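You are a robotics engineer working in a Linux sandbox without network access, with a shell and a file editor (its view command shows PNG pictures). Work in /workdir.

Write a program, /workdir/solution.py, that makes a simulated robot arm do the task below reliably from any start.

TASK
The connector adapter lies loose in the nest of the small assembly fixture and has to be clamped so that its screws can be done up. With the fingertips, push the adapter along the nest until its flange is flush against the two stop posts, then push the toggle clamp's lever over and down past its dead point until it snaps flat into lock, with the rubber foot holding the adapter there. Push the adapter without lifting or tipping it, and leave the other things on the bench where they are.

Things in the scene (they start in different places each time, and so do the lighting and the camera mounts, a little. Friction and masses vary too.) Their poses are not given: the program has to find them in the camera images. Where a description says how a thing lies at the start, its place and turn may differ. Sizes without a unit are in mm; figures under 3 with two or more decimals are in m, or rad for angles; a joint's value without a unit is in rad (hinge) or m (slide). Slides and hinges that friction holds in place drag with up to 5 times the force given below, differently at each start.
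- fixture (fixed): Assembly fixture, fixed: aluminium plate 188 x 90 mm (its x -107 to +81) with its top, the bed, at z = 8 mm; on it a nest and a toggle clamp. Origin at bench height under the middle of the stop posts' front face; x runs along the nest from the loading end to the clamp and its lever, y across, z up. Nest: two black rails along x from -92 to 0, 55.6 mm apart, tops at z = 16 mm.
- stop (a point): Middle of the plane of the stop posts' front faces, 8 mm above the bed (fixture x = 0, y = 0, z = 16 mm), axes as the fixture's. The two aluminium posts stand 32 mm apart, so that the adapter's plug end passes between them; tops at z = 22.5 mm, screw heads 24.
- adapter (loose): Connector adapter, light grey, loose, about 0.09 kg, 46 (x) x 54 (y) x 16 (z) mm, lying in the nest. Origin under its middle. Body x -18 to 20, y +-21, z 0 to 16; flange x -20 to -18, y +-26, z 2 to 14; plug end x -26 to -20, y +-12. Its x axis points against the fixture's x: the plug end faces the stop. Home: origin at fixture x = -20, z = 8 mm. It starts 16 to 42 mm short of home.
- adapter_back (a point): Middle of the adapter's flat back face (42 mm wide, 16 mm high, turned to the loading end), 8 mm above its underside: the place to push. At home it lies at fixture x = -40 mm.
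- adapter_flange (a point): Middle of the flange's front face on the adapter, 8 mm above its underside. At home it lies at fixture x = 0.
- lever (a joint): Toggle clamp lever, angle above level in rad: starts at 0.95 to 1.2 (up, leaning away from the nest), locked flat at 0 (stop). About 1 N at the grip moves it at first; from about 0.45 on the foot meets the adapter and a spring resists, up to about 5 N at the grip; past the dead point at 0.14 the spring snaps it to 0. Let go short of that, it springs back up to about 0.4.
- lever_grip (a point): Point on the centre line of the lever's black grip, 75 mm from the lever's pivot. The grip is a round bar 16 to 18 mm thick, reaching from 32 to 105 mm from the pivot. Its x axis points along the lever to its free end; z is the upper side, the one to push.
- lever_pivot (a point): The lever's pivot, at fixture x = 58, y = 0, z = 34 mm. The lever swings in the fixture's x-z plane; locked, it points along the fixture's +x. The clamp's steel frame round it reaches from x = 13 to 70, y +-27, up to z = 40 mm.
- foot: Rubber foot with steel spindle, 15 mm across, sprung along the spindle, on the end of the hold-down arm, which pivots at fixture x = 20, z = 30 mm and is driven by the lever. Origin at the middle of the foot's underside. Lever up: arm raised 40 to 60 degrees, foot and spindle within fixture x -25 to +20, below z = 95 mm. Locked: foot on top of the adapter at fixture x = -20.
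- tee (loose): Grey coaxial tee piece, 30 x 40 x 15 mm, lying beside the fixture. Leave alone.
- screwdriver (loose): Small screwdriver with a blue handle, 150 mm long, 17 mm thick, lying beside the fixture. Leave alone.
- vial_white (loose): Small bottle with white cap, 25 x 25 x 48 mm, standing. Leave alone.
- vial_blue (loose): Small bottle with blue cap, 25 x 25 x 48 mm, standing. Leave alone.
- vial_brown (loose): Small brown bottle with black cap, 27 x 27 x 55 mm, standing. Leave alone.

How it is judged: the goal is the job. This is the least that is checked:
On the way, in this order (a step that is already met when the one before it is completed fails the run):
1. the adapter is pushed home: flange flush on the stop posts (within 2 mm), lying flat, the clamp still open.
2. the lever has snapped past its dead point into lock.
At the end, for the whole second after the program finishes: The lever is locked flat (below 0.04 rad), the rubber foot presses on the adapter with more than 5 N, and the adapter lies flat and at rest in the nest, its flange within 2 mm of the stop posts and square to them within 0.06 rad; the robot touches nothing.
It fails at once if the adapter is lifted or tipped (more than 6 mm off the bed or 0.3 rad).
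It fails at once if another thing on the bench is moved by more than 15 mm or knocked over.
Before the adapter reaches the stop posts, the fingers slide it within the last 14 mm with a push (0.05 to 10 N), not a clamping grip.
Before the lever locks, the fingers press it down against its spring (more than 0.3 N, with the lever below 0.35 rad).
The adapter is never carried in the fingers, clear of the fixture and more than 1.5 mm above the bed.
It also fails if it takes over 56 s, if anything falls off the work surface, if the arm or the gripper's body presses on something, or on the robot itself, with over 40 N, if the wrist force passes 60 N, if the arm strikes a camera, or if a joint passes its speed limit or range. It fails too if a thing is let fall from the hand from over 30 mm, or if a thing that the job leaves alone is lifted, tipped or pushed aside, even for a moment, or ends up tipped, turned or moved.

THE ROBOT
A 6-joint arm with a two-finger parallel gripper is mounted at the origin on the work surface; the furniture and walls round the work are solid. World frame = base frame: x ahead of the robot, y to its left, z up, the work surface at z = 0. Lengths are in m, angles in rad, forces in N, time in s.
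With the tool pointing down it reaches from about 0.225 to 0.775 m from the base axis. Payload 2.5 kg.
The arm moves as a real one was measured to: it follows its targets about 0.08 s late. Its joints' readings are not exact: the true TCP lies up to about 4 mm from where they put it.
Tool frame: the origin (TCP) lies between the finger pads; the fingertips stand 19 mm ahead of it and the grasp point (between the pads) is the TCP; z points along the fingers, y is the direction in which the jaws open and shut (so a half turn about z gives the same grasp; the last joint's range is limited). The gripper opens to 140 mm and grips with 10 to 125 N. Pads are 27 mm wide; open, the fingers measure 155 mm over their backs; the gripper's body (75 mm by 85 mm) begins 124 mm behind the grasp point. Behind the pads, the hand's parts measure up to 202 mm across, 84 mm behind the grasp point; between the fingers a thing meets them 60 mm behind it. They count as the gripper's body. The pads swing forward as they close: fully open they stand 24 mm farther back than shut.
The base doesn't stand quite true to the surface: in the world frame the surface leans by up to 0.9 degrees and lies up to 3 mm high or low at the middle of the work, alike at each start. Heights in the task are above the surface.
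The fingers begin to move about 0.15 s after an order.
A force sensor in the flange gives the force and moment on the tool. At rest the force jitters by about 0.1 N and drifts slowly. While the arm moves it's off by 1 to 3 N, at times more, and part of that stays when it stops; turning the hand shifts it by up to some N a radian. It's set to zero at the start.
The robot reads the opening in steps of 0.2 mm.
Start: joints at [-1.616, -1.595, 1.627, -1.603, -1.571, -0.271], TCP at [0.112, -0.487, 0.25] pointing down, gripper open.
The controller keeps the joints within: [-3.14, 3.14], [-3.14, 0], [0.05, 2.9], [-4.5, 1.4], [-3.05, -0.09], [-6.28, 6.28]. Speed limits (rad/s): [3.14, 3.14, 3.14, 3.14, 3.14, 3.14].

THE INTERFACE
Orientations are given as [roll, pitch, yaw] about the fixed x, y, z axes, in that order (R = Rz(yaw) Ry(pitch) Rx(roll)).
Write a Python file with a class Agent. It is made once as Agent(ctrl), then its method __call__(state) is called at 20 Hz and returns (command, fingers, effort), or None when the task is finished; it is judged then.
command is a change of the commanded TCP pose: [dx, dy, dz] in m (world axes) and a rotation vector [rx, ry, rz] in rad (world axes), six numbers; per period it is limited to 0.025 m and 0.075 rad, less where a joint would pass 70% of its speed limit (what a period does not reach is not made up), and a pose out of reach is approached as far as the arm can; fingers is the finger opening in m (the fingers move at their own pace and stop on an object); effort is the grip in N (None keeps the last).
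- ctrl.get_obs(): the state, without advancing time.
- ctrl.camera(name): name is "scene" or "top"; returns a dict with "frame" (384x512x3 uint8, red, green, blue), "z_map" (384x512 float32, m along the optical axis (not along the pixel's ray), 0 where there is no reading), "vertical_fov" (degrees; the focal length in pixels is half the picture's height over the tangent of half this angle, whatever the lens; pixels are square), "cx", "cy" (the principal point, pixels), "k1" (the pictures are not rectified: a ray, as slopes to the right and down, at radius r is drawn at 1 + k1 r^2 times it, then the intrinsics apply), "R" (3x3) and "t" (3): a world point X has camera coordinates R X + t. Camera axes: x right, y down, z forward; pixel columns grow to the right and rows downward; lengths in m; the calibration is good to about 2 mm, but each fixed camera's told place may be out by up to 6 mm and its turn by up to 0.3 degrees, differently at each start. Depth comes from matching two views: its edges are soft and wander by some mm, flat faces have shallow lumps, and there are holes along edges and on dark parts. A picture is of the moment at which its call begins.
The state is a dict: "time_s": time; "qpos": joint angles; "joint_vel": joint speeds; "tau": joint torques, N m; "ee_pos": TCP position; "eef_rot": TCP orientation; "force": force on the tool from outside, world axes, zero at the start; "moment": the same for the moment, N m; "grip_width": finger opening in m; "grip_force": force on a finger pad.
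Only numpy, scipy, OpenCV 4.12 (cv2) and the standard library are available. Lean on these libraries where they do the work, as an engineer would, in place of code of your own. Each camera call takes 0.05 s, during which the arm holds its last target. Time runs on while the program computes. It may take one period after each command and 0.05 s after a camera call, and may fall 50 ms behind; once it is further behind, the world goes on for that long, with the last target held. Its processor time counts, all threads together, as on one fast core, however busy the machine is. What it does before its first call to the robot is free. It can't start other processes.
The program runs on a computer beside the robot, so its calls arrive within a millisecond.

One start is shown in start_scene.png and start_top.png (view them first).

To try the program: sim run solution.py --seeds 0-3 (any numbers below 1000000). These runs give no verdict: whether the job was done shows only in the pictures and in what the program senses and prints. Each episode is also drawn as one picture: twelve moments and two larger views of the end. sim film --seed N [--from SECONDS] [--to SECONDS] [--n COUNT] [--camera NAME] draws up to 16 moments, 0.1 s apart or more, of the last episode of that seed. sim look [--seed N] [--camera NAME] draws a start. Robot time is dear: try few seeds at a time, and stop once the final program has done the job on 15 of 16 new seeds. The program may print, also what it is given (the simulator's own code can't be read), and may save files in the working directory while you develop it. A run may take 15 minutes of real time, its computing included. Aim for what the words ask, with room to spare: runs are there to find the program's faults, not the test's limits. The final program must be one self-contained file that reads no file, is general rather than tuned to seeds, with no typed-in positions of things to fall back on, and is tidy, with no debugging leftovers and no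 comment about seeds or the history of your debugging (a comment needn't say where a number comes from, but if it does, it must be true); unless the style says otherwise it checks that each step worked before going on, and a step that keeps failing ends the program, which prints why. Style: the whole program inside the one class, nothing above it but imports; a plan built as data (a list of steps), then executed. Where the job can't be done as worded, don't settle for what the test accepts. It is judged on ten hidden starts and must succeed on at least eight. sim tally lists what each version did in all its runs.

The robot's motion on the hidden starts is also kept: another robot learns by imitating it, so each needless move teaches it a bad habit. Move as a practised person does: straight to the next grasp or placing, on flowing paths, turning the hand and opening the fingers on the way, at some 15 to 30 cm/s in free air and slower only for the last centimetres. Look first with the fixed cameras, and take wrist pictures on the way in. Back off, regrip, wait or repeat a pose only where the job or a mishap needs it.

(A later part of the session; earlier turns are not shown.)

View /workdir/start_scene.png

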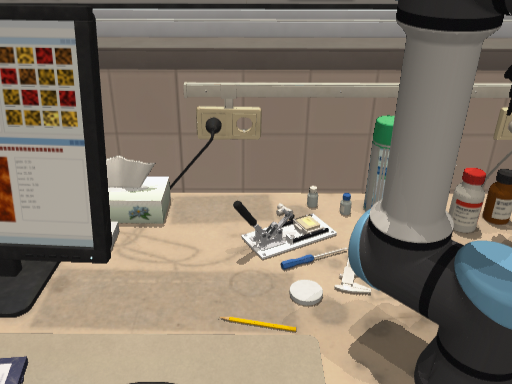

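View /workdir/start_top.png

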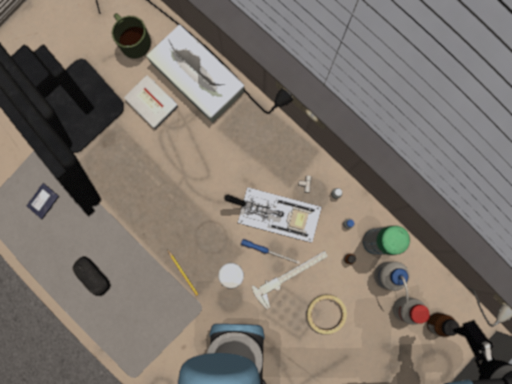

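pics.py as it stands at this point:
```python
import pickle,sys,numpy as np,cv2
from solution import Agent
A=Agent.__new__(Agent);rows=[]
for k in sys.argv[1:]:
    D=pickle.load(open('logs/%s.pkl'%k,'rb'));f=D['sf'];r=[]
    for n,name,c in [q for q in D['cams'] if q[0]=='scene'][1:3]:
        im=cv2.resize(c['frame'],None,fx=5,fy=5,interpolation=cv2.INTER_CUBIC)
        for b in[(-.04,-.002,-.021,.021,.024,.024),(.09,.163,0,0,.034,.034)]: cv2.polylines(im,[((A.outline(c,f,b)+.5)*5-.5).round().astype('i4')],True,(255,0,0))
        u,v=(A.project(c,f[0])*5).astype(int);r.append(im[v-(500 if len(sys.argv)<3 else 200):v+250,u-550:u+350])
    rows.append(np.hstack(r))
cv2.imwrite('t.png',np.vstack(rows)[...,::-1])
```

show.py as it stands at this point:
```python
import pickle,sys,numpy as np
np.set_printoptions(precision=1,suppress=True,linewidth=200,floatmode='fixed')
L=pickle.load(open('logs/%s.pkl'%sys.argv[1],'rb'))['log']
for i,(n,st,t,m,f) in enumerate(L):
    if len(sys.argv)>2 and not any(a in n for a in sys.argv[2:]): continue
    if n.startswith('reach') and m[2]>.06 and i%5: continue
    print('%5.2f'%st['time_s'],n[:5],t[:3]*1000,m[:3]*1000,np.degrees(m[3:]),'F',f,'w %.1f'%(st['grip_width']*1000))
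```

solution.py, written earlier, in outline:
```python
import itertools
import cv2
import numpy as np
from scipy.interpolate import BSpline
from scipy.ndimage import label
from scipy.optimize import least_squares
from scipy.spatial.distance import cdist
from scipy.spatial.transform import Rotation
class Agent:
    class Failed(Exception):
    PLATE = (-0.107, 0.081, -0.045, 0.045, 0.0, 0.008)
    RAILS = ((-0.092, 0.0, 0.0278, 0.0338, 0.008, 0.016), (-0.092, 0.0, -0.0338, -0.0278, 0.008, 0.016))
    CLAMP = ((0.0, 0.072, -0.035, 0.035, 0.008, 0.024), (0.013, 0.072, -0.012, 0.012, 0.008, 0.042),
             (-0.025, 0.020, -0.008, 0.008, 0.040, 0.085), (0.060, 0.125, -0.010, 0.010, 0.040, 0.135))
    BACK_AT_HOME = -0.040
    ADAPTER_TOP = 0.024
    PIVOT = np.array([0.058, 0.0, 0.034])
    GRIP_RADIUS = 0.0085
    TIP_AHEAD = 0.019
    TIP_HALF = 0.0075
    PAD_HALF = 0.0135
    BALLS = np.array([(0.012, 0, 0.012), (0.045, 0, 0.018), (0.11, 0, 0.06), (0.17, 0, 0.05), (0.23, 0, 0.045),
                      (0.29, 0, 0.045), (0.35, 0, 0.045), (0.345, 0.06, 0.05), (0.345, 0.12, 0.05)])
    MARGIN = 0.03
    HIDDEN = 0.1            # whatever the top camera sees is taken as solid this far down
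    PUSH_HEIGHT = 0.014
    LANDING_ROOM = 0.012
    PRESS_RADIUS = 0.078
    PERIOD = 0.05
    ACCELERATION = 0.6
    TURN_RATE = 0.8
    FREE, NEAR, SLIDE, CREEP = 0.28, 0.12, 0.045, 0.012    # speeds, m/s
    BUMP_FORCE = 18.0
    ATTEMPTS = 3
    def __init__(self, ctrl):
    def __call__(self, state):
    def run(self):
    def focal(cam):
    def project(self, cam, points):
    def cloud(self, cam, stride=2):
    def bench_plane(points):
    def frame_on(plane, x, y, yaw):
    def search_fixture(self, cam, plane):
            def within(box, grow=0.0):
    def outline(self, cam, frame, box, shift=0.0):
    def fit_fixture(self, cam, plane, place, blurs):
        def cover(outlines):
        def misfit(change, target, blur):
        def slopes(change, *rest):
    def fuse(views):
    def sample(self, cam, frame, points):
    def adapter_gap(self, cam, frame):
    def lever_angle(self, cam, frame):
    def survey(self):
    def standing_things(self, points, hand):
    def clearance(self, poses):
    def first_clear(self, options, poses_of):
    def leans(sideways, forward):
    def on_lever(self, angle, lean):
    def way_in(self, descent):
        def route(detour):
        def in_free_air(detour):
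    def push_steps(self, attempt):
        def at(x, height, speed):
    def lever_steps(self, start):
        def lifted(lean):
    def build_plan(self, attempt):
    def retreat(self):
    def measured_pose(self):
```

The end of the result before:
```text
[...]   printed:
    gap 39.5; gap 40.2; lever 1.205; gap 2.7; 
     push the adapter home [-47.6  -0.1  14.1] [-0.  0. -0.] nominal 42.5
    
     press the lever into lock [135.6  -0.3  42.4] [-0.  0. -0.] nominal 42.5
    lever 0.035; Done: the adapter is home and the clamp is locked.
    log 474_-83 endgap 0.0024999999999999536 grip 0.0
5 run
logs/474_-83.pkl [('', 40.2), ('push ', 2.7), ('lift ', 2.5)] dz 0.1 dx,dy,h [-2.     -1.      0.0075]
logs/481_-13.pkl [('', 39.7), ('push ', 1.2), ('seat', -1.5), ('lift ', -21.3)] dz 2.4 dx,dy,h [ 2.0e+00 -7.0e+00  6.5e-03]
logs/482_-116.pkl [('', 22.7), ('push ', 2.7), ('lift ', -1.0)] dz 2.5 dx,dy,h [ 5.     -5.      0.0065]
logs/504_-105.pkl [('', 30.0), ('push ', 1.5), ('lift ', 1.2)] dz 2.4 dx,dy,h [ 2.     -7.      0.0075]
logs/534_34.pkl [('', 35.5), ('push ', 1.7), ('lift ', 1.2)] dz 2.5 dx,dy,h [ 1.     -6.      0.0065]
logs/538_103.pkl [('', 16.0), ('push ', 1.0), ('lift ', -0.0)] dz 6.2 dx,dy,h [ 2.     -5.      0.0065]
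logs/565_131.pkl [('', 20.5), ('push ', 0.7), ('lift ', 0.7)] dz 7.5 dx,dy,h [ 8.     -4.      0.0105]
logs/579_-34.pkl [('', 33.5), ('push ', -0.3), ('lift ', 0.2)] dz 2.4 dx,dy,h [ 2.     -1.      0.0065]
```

```bash
cd /workdir; python3 pics.py 474_-83 482_-116 504_-105 565_131; python3 show.py 474_-83 push | tail -12;  python3 show.py 565_131 swing press lift | awk 'NR%2==0'; ls pics
```

View /workdir/t.png

```text
 4.65 push  [-52.5   0.0  14.0] [-53.9  -0.0  14.0] [-0.0  0.0 -0.0] F [ 0.8 -2.2  0.5] w -0.0
 4.70 push  [-51.9   0.0  14.0] [-53.4  -0.0  14.0] [-0.0  0.0 -0.0] F [ 0.7 -2.4  0.3] w -0.0
 4.75 push  [-51.3   0.0  14.0] [-52.8  -0.0  14.0] [-0.0  0.0 -0.0] F [ 1.5 -2.5  0.4] w -0.0
 4.80 push  [-50.7   0.0  14.0] [-52.2  -0.0  14.0] [-0.0  0.0 -0.0] F [ 1.2 -2.4  0.7] w -0.0
 4.85 push  [-50.1   0.0  14.0] [-51.6  -0.0  14.0] [-0.0  0.0 -0.0] F [ 1.1 -2.5  0.6] w -0.0
 4.90 push  [-49.5   0.0  14.0] [-51.0  -0.0  14.0] [-0.0  0.0 -0.0] F [ 1.2 -2.0  0.4] w -0.0
 4.95 push  [-48.9   0.0  14.0] [-50.4  -0.0  14.0] [-0.0  0.0 -0.0] F [ 0.9 -2.3  0.1] w -0.0
 5.00 push  [-48.3   0.0  14.0] [-49.8  -0.0  14.0] [-0.0  0.0 -0.0] F [ 0.5 -2.2  0.4] w -0.0
 5.05 push  [-47.8   0.0  14.0] [-49.2  -0.0  14.0] [-0.0  0.0 -0.0] F [ 0.9 -2.1  0.2] w -0.0
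 5.10 push  [-47.2   0.0  14.0] [-48.6  -0.0  14.0] [-0.0  0.0 -0.0] F [ 0.4 -1.6  0.6] w -0.0
 5.15 push  [-46.6   0.0  14.0] [-48.0  -0.0  14.0] [-0.0  0.0 -0.0] F [ 1.0 -1.7  0.7] w -0.0
 5.20 push  [-47.6  -0.1  14.1] [-47.6  -0.1  14.1] [-0.0  0.0 -0.0] F [-2.7 -2.3  0.0] w -0.0
 5.83 swing [-50.3   0.0  15.8] [-48.2   0.0  14.1] [ 0.0  0.1 -0.0] F [-1.2 -9.4 -0.7] w -0.0
 5.92 swing [-55.7   0.0  22.7] [-49.8   0.1  15.4] [ 0.0  0.0 -0.0] F [ 0.6 -9.2 -0.8] w -0.0
 6.03 swing [-60.0   0.0  36.9] [-54.5   0.3  21.2] [ 0.1 -0.0  0.0] F [-0.6 -9.0 -1.7] w -0.0
 6.12 swing [-61.4   0.0  57.6] [-59.0   0.3  33.8] [ 0.1 -0.1 -0.0] F [-0.8 -9.0 -1.1] w -0.0
 6.22 swing [-61.4   0.0  82.1] [-61.1   0.2  53.2] [ 0.1 -0.6 -0.0] F [ 0.4 -8.8 -0.6] w -0.0
 6.33 swing [-59.1   0.0 101.4] [-61.2  -0.1  77.1] [ 0.2 -1.6  0.0] F [ 2.2 -9.9 -0.3] w -0.0
 6.42 swing [-53.4   0.0 114.0] [-59.5  -0.3  97.7] [ 0.3 -3.3  0.0] F [-0.4 -9.0  0.7] w 0.0
 6.53 swing [-43.7   0.0 121.5] [-54.6  -0.3 111.7] [ 0.5 -5.5  0.0] F [-0.9 -8.7 -0.5] w 0.0
 6.62 swing [-26.8   0.0 125.5] [-45.5  -0.2 120.1] [ 0.8 -8.0  0.0] F [  0.4 -10.2   0.1] w 0.0
 6.72 swing [ -3.7   0.0 125.5] [-30.1  -0.2 124.8] [  1.1 -11.4   0.0] F [ -0.9 -10.1   0.2] w 0.0
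 6.83 swing [ 21.5   0.0 122.6] [ -8.3  -0.2 125.6] [  1.5 -15.6   0.0] F [-0.7 -9.1 -0.9] w 0.0
 6.92 swing [ 43.2   0.0 118.7] [ 16.4  -0.1 123.1] [  2.0 -20.0   0.0] F [-0.1 -9.5 -0.5] w 0.0
 7.03 swing [ 60.5   0.0 114.8] [ 38.7  -0.0 119.3] [  2.4 -23.7   0.0] F [ 0.7 -9.9 -2.6] w 0.0
 7.12 swing [ 73.8   0.0 111.4] [ 56.9  -0.0 115.5] [  2.7 -26.6   0.0] F [-0.2 -9.1 -2.8] w 0.0
 7.22 swing [ 84.1   0.0 108.4] [ 71.0   0.0 111.9] [  2.9 -28.6  -0.0] F [ 0.0 -8.8 -3.5] w 0.0
 7.33 swing [ 93.3   0.0 104.4] [ 81.9   0.0 108.8] [  3.0 -29.7  -0.0] F [ -1.4 -10.2  -4.0] w 0.0
 7.42 swing [101.8   0.0  99.3] [ 91.3  -0.1 105.1] [  3.0 -30.0  -0.0] F [-0.3 -8.6 -2.4] w 0.0
 7.53 swing [109.6   0.0  93.1] [100.0  -0.1 100.3] [  3.0 -30.0   0.0] F [-1.7 -9.2 -0.3] w -0.0
 7.62 swing [116.6   0.0  86.1] [108.0  -0.1  94.5] [  3.0 -30.0   0.0] F [-0.8 -9.2 -1.3] w 0.0
 7.72 swing [122.6   0.0  78.4] [115.3  -0.2  87.7] [  3.0 -30.0   0.0] F [ 0.5 -8.7 -1.2] w 0.0
 7.83 swing [127.2   0.0  71.0] [121.5  -0.2  80.1] [  3.0 -30.0   0.0] F [ 0.6 -9.7  0.1] w 0.0
 7.92 swing [130.3   0.0  64.8] [126.5  -0.1  72.7] [  3.0 -30.0   0.0] F [-0.3 -9.4 -0.5] w -0.0
 8.03 swing [132.2   0.0  59.9] [129.9  -0.1  66.3] [  3.0 -30.0   0.0] F [ 1.2 -9.0  1.1] w -0.0
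 8.12 swing [133.4   0.0  56.4] [132.2  -0.2  61.3] [  3.0 -30.1   0.0] F [ 2.1 -8.2  1.9] w -0.0
 8.22 swing [134.2   0.0  54.1] [133.7  -0.2  57.5] [  3.0 -30.1   0.0] F [ 1.4 -8.8  1.2] w -0.0
 8.32 swing [134.6   0.0  52.6] [134.5  -0.2  55.0] [  3.0 -30.1   0.0] F [ 1.7 -9.5  0.4] w -0.0
 8.43 press [134.8   0.0  51.5] [134.9  -0.2  53.3] [  3.0 -30.0   0.0] F [ 2.5 -9.4  0.4] w -0.0
 8.53 press [135.0   0.0  50.3] [135.1  -0.2  52.0] [  3.0 -30.0   0.0] F [ 1.9 -8.9  0.3] w -0.0
 8.62 press [135.1   0.0  49.2] [135.3  -0.1  50.9] [  3.0 -30.0   0.0] F [ 1.8 -9.1  0.5] w -0.0
 8.72 press [135.3   0.0  48.0] [135.4  -0.1  49.7] [  3.0 -30.0   0.0] F [ 1.6 -9.5 -0.3] w -0.0
 8.82 press [135.5   0.0  46.9] [135.4  -0.1  48.5] [  3.0 -30.0   0.0] F [ 1.0 -9.2 -0.6] w -0.0
 8.93 press [135.7   0.0  45.7] [135.6  -0.1  47.3] [  3.0 -30.0   0.0] F [ 1.6 -9.7 -1.6] w -0.0
 9.03 press [135.8   0.0  44.6] [135.8  -0.1  46.1] [  3.0 -30.0   0.0] F [ 0.7 -9.9 -1.8] w -0.0
 9.12 press [136.0   0.0  43.4] [135.9  -0.1  44.9] [  3.0 -30.0   0.0] F [-0.3 -9.8 -1.9] w -0.0
 9.22 press [136.2   0.0  42.3] [136.0  -0.0  43.7] [  3.0 -30.0   0.0] F [ 0.0 -9.3 -2.1] w -0.0
 9.32 press [136.3   0.0  41.1] [136.2  -0.0  42.6] [  3.0 -30.0   0.0] F [ 0.0 -9.3 -2.3] w -0.0
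 9.43 press [136.5   0.0  40.0] [136.3  -0.0  41.4] [  3.0 -30.0   0.0] F [ 0.3 -8.9 -3.1] w -0.0
 9.53 press [136.7   0.0  38.9] [136.5   0.0  40.2] [  3.0 -30.0   0.0] F [ 0.8 -8.3 -2.9] w -0.0
 9.62 press [136.8   0.0  37.7] [136.6  -0.1  39.2] [  3.0 -30.0   0.0] F [-0.8 -8.2  0.8] w -0.0
 9.72 lift  [136.4  -0.2  39.5] [136.7  -0.3  38.5] [  3.0 -30.0   0.0] F [-2.3 -7.3  4.5] w -0.0
 9.82 lift  [134.3  -0.2  45.0] [136.4  -0.2  39.5] [  3.0 -30.0  -0.0] F [ 0.1 -9.1 -1.8] w -0.0
 9.93 lift  [130.1  -0.1  56.0] [134.8   0.0  43.8] [  3.0 -30.0  -0.0] F [ 0.6 -9.5 -3.8] w -0.0
10.03 lift  [123.8  -0.1  72.5] [131.0   0.1  53.7] [  3.0 -30.0  -0.0] F [ 0.1 -8.9 -4.0] w -0.0
10.12 lift  [117.6  -0.0  89.0] [125.2   0.0  68.9] [  3.0 -30.0  -0.0] F [ 0.5 -8.9 -3.2] w -0.0
10.22 lift  [113.4  -0.0 100.1] [118.8  -0.2  85.8] [  3.0 -30.0   0.0] F [-0.9 -9.3 -2.4] w -0.0
10.32 lift  [111.3  -0.0 105.6] [114.1  -0.3  98.0] [  2.9 -30.0   0.0] F [-0.4 -9.9 -2.8] w -0.0
10.43 lift  [111.0   0.0 106.2] [111.6  -0.3 104.6] [  2.9 -30.0   0.0] F [ 0.1 -9.1 -2.3] w -0.0
film_10_5.png
film_12_6.png
film_12_7.png
film_13_1.png
film_18_10.png
film_18_11.png
film_18_7.png
film_18_8.png
film_18_9.png
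film_9_5.png
part_0_5.png
```

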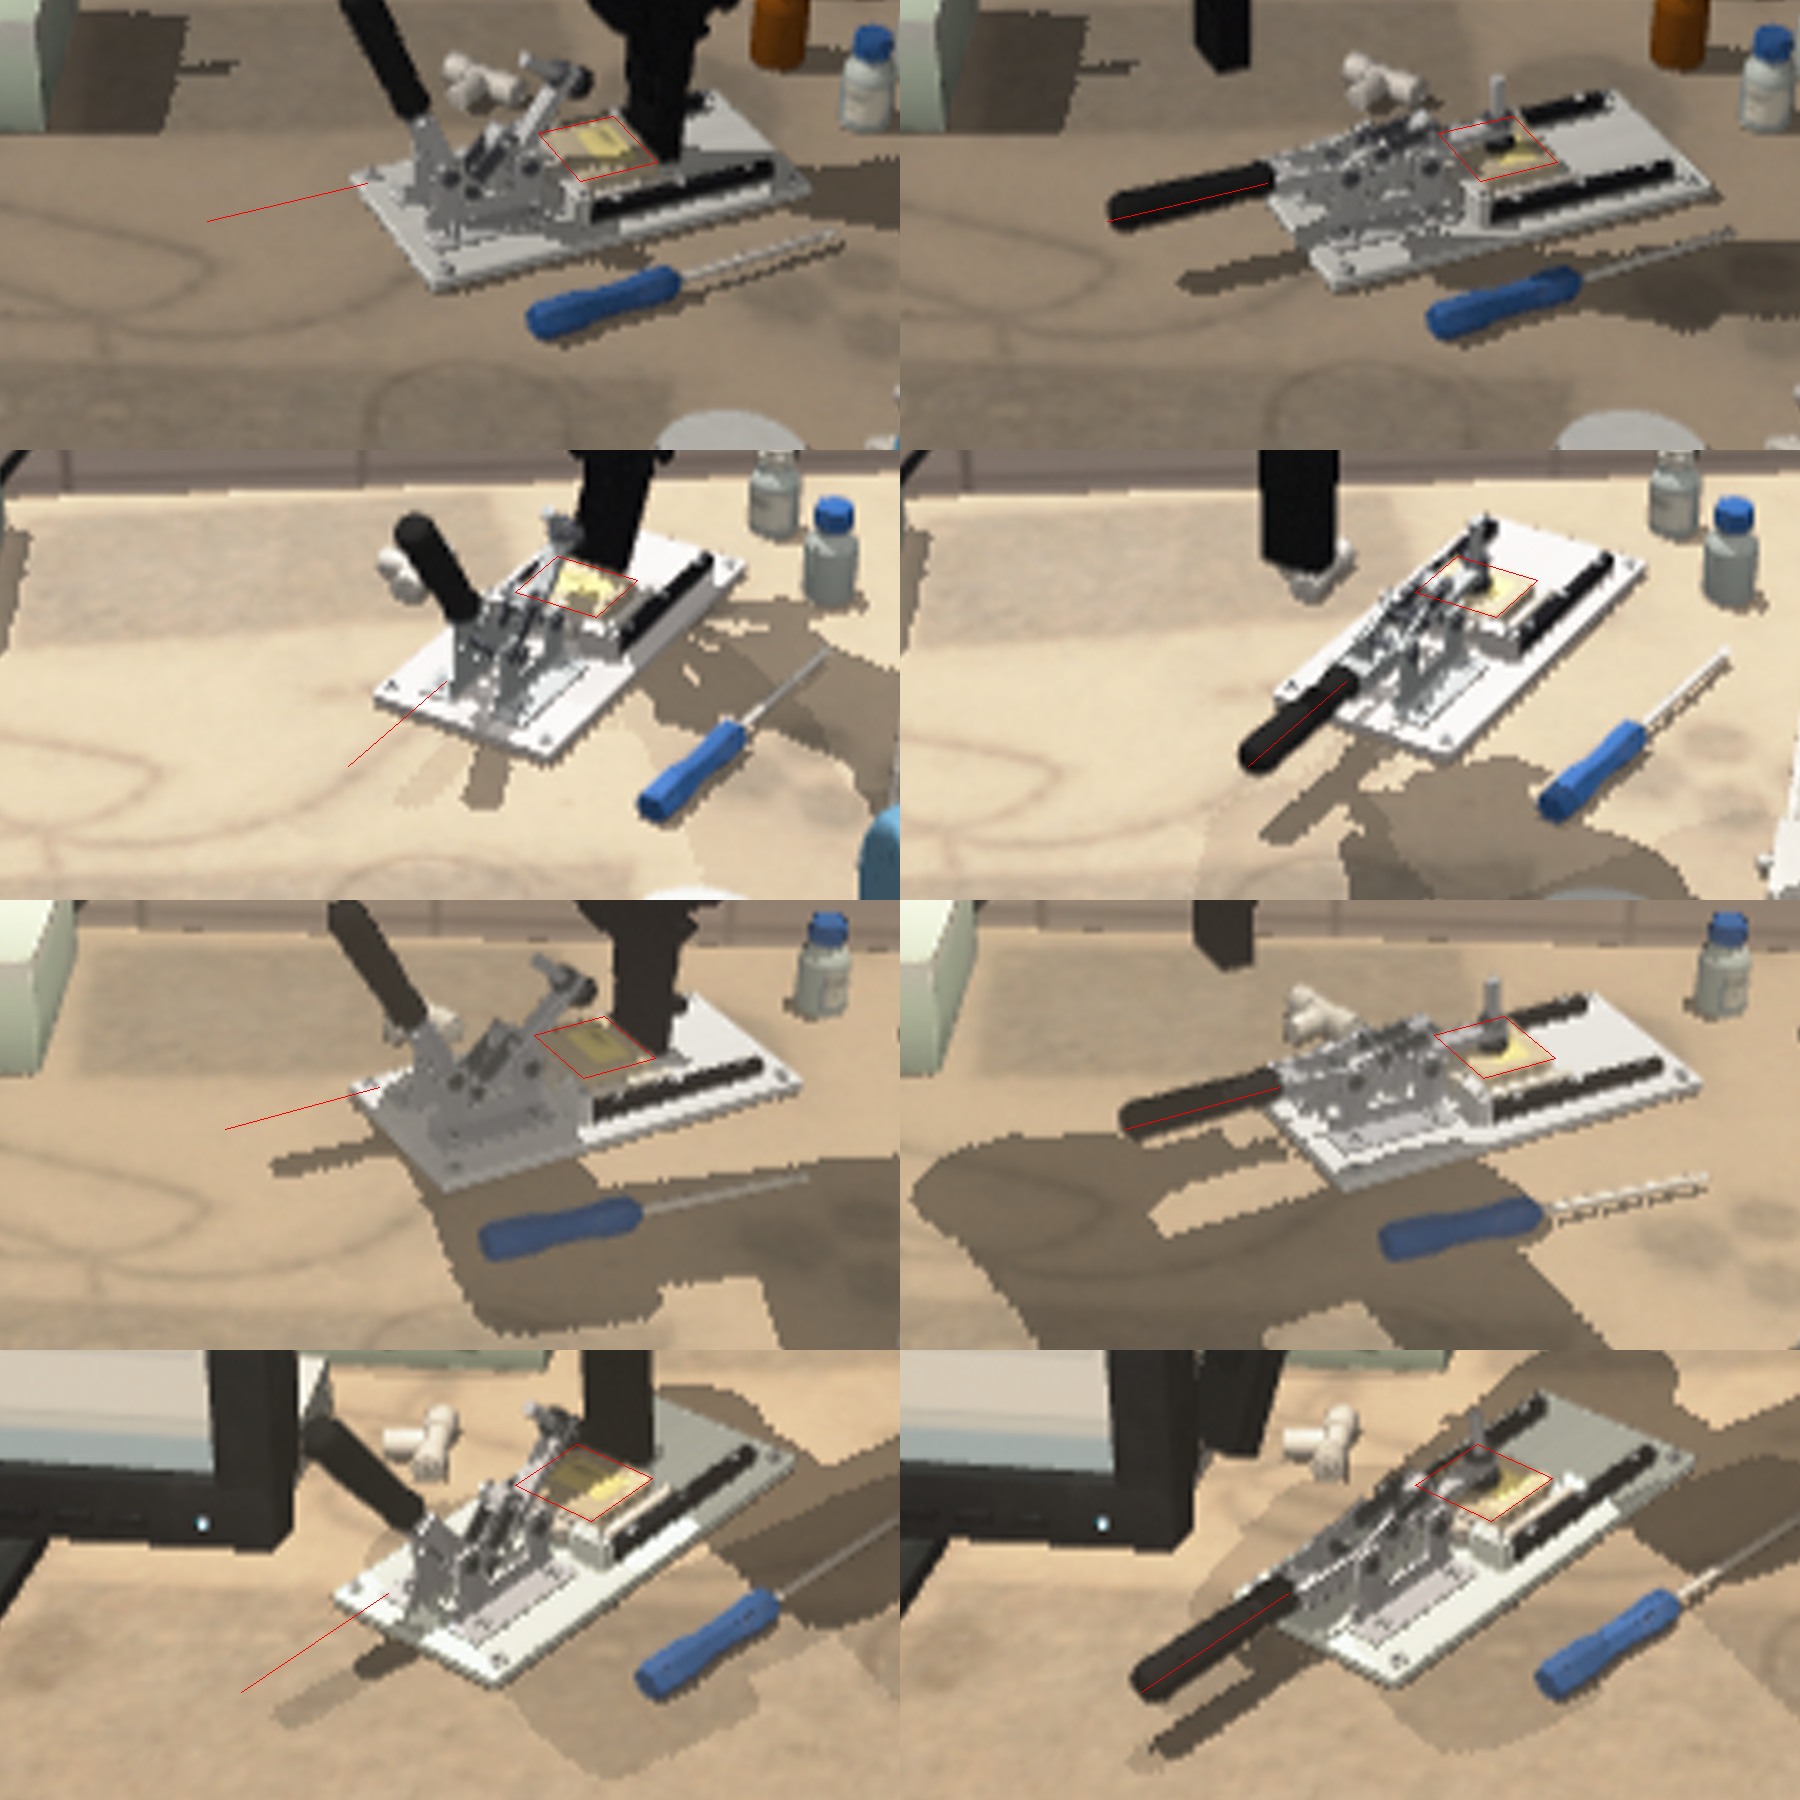

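```bash
cd /workdir; sim film --seed 8 --from 7.2 --to 9.6 --n 4 --camera top; sim film --seed 9 --from 1.8 --to 4.2 --n 9 --camera top; sim film --seed 9 --from 1.8 --to 4.2 --n 9; sim tally; cat > v5.py <<'E'
import pickle,glob,numpy as np
from solution import Agent
np.set_printoptions(precision=1,suppress=True)
for fn in sorted(glob.glob('logs/*.pkl')):
    D=pickle.load(open(fn,'rb'))
    class C:
        def camera(s,n): return [q[2] for q in D['cams'] if q[0]==n][0]
    A=Agent(C());A.state=D['log'][0][1];A.survey();print(fn,A.origin*1000,round(np.degrees(A.axes.as_rotvec()[2])),end=' ')
    for s in A.build_plan(0):
        p,A.speed=A.schedule(*A.curve(s['via'],s.get('straight')),s.get('flow'))
        if s['name'][:4]=='push': p=p[p[:,0]<-.0475];A.speed=0
        if s['name'][:5]=='press': p=p[p[:,2]>.04];A.speed=0
        print(s['name'][:5],round(A.clearance(p)*1000),np.degrees(p[-1,3:5]) if 'until' in s else '',end=' ');A.target=p[-1]
    print()
E
python3 v5.py
```

```text
picture: /workdir/pics/part_1_8.png
picture: /workdir/pics/part_2_9.png
picture: /workdir/pics/part_3_9.png
version 1, cap.py: 8 runs, on seeds 0-7; peak wrist force 0 N, highest fall 0 mm, largest shift of a thing to be left alone 0 mm
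version 2, dev.py: 1 runs, on seeds 5; peak wrist force 6 N, highest fall 0 mm, largest shift of a thing to be left alone 0 mm
version 3, dev.py: 1 runs, on seeds 5; peak wrist force 9 N, highest fall 0 mm, largest shift of a thing to be left alone 0 mm
version 4, dev.py: 3 runs, on seeds 1,6-7; peak wrist force 12 N, highest fall 0 mm, largest shift of a thing to be left alone 0 mm
version 5, dev.py: 5 runs, on seeds 7-11; peak wrist force 14 N, highest fall 0 mm, largest shift of a thing to be left alone 0 mm
The program as it stands hasn't run.
logs/474_-83.pkl [473.8 -82.5  -2. ] 70 reach 30  push  48 [0. 0.] swing 78  press 127 [0. 0.] lift  128  
logs/481_-13.pkl [480.6 -12.8  -0.6] 80 reach 34  push  64 [0. 0.] swing 80  press 79 [0. 0.] lift  79  
logs/482_-116.pkl [ 481.8 -115.5   -0.2] 100 reach 33  push  46 [-12.   3.] swing 50  press 181 [0. 0.] lift  171  
logs/504_-105.pkl [ 504.3 -105.    -0.7] 75 reach 31  push  54 [-3.  3.] swing 48  press 115 [0. 0.] lift  115  
logs/534_34.pkl [533.7  34.1  -2.6] 107 reach 32  push  56 [0. 0.] swing 46  press 46 [0. 0.] lift  46  
logs/538_103.pkl [538.4 103.   -0.1] 84 reach 62  push  106 [0. 0.] swing 32  press 35 [  3. -10.] lift  33  
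logs/565_131.pkl [565.5 130.9  -1. ] 101 reach 56  push  66 [0. 0.] swing 31  press 31 [  3. -30.] lift  32  
logs/579_-34.pkl [578.9 -34.4  -1.5] 78 reach 37  push  55 [-9.  3.] swing 54  press 74 [0. 0.] lift  74
```

View /workdir/pics/part_1_8.png

View /workdir/pics/part_2_9.png

View /workdir/pics/part_3_9.png

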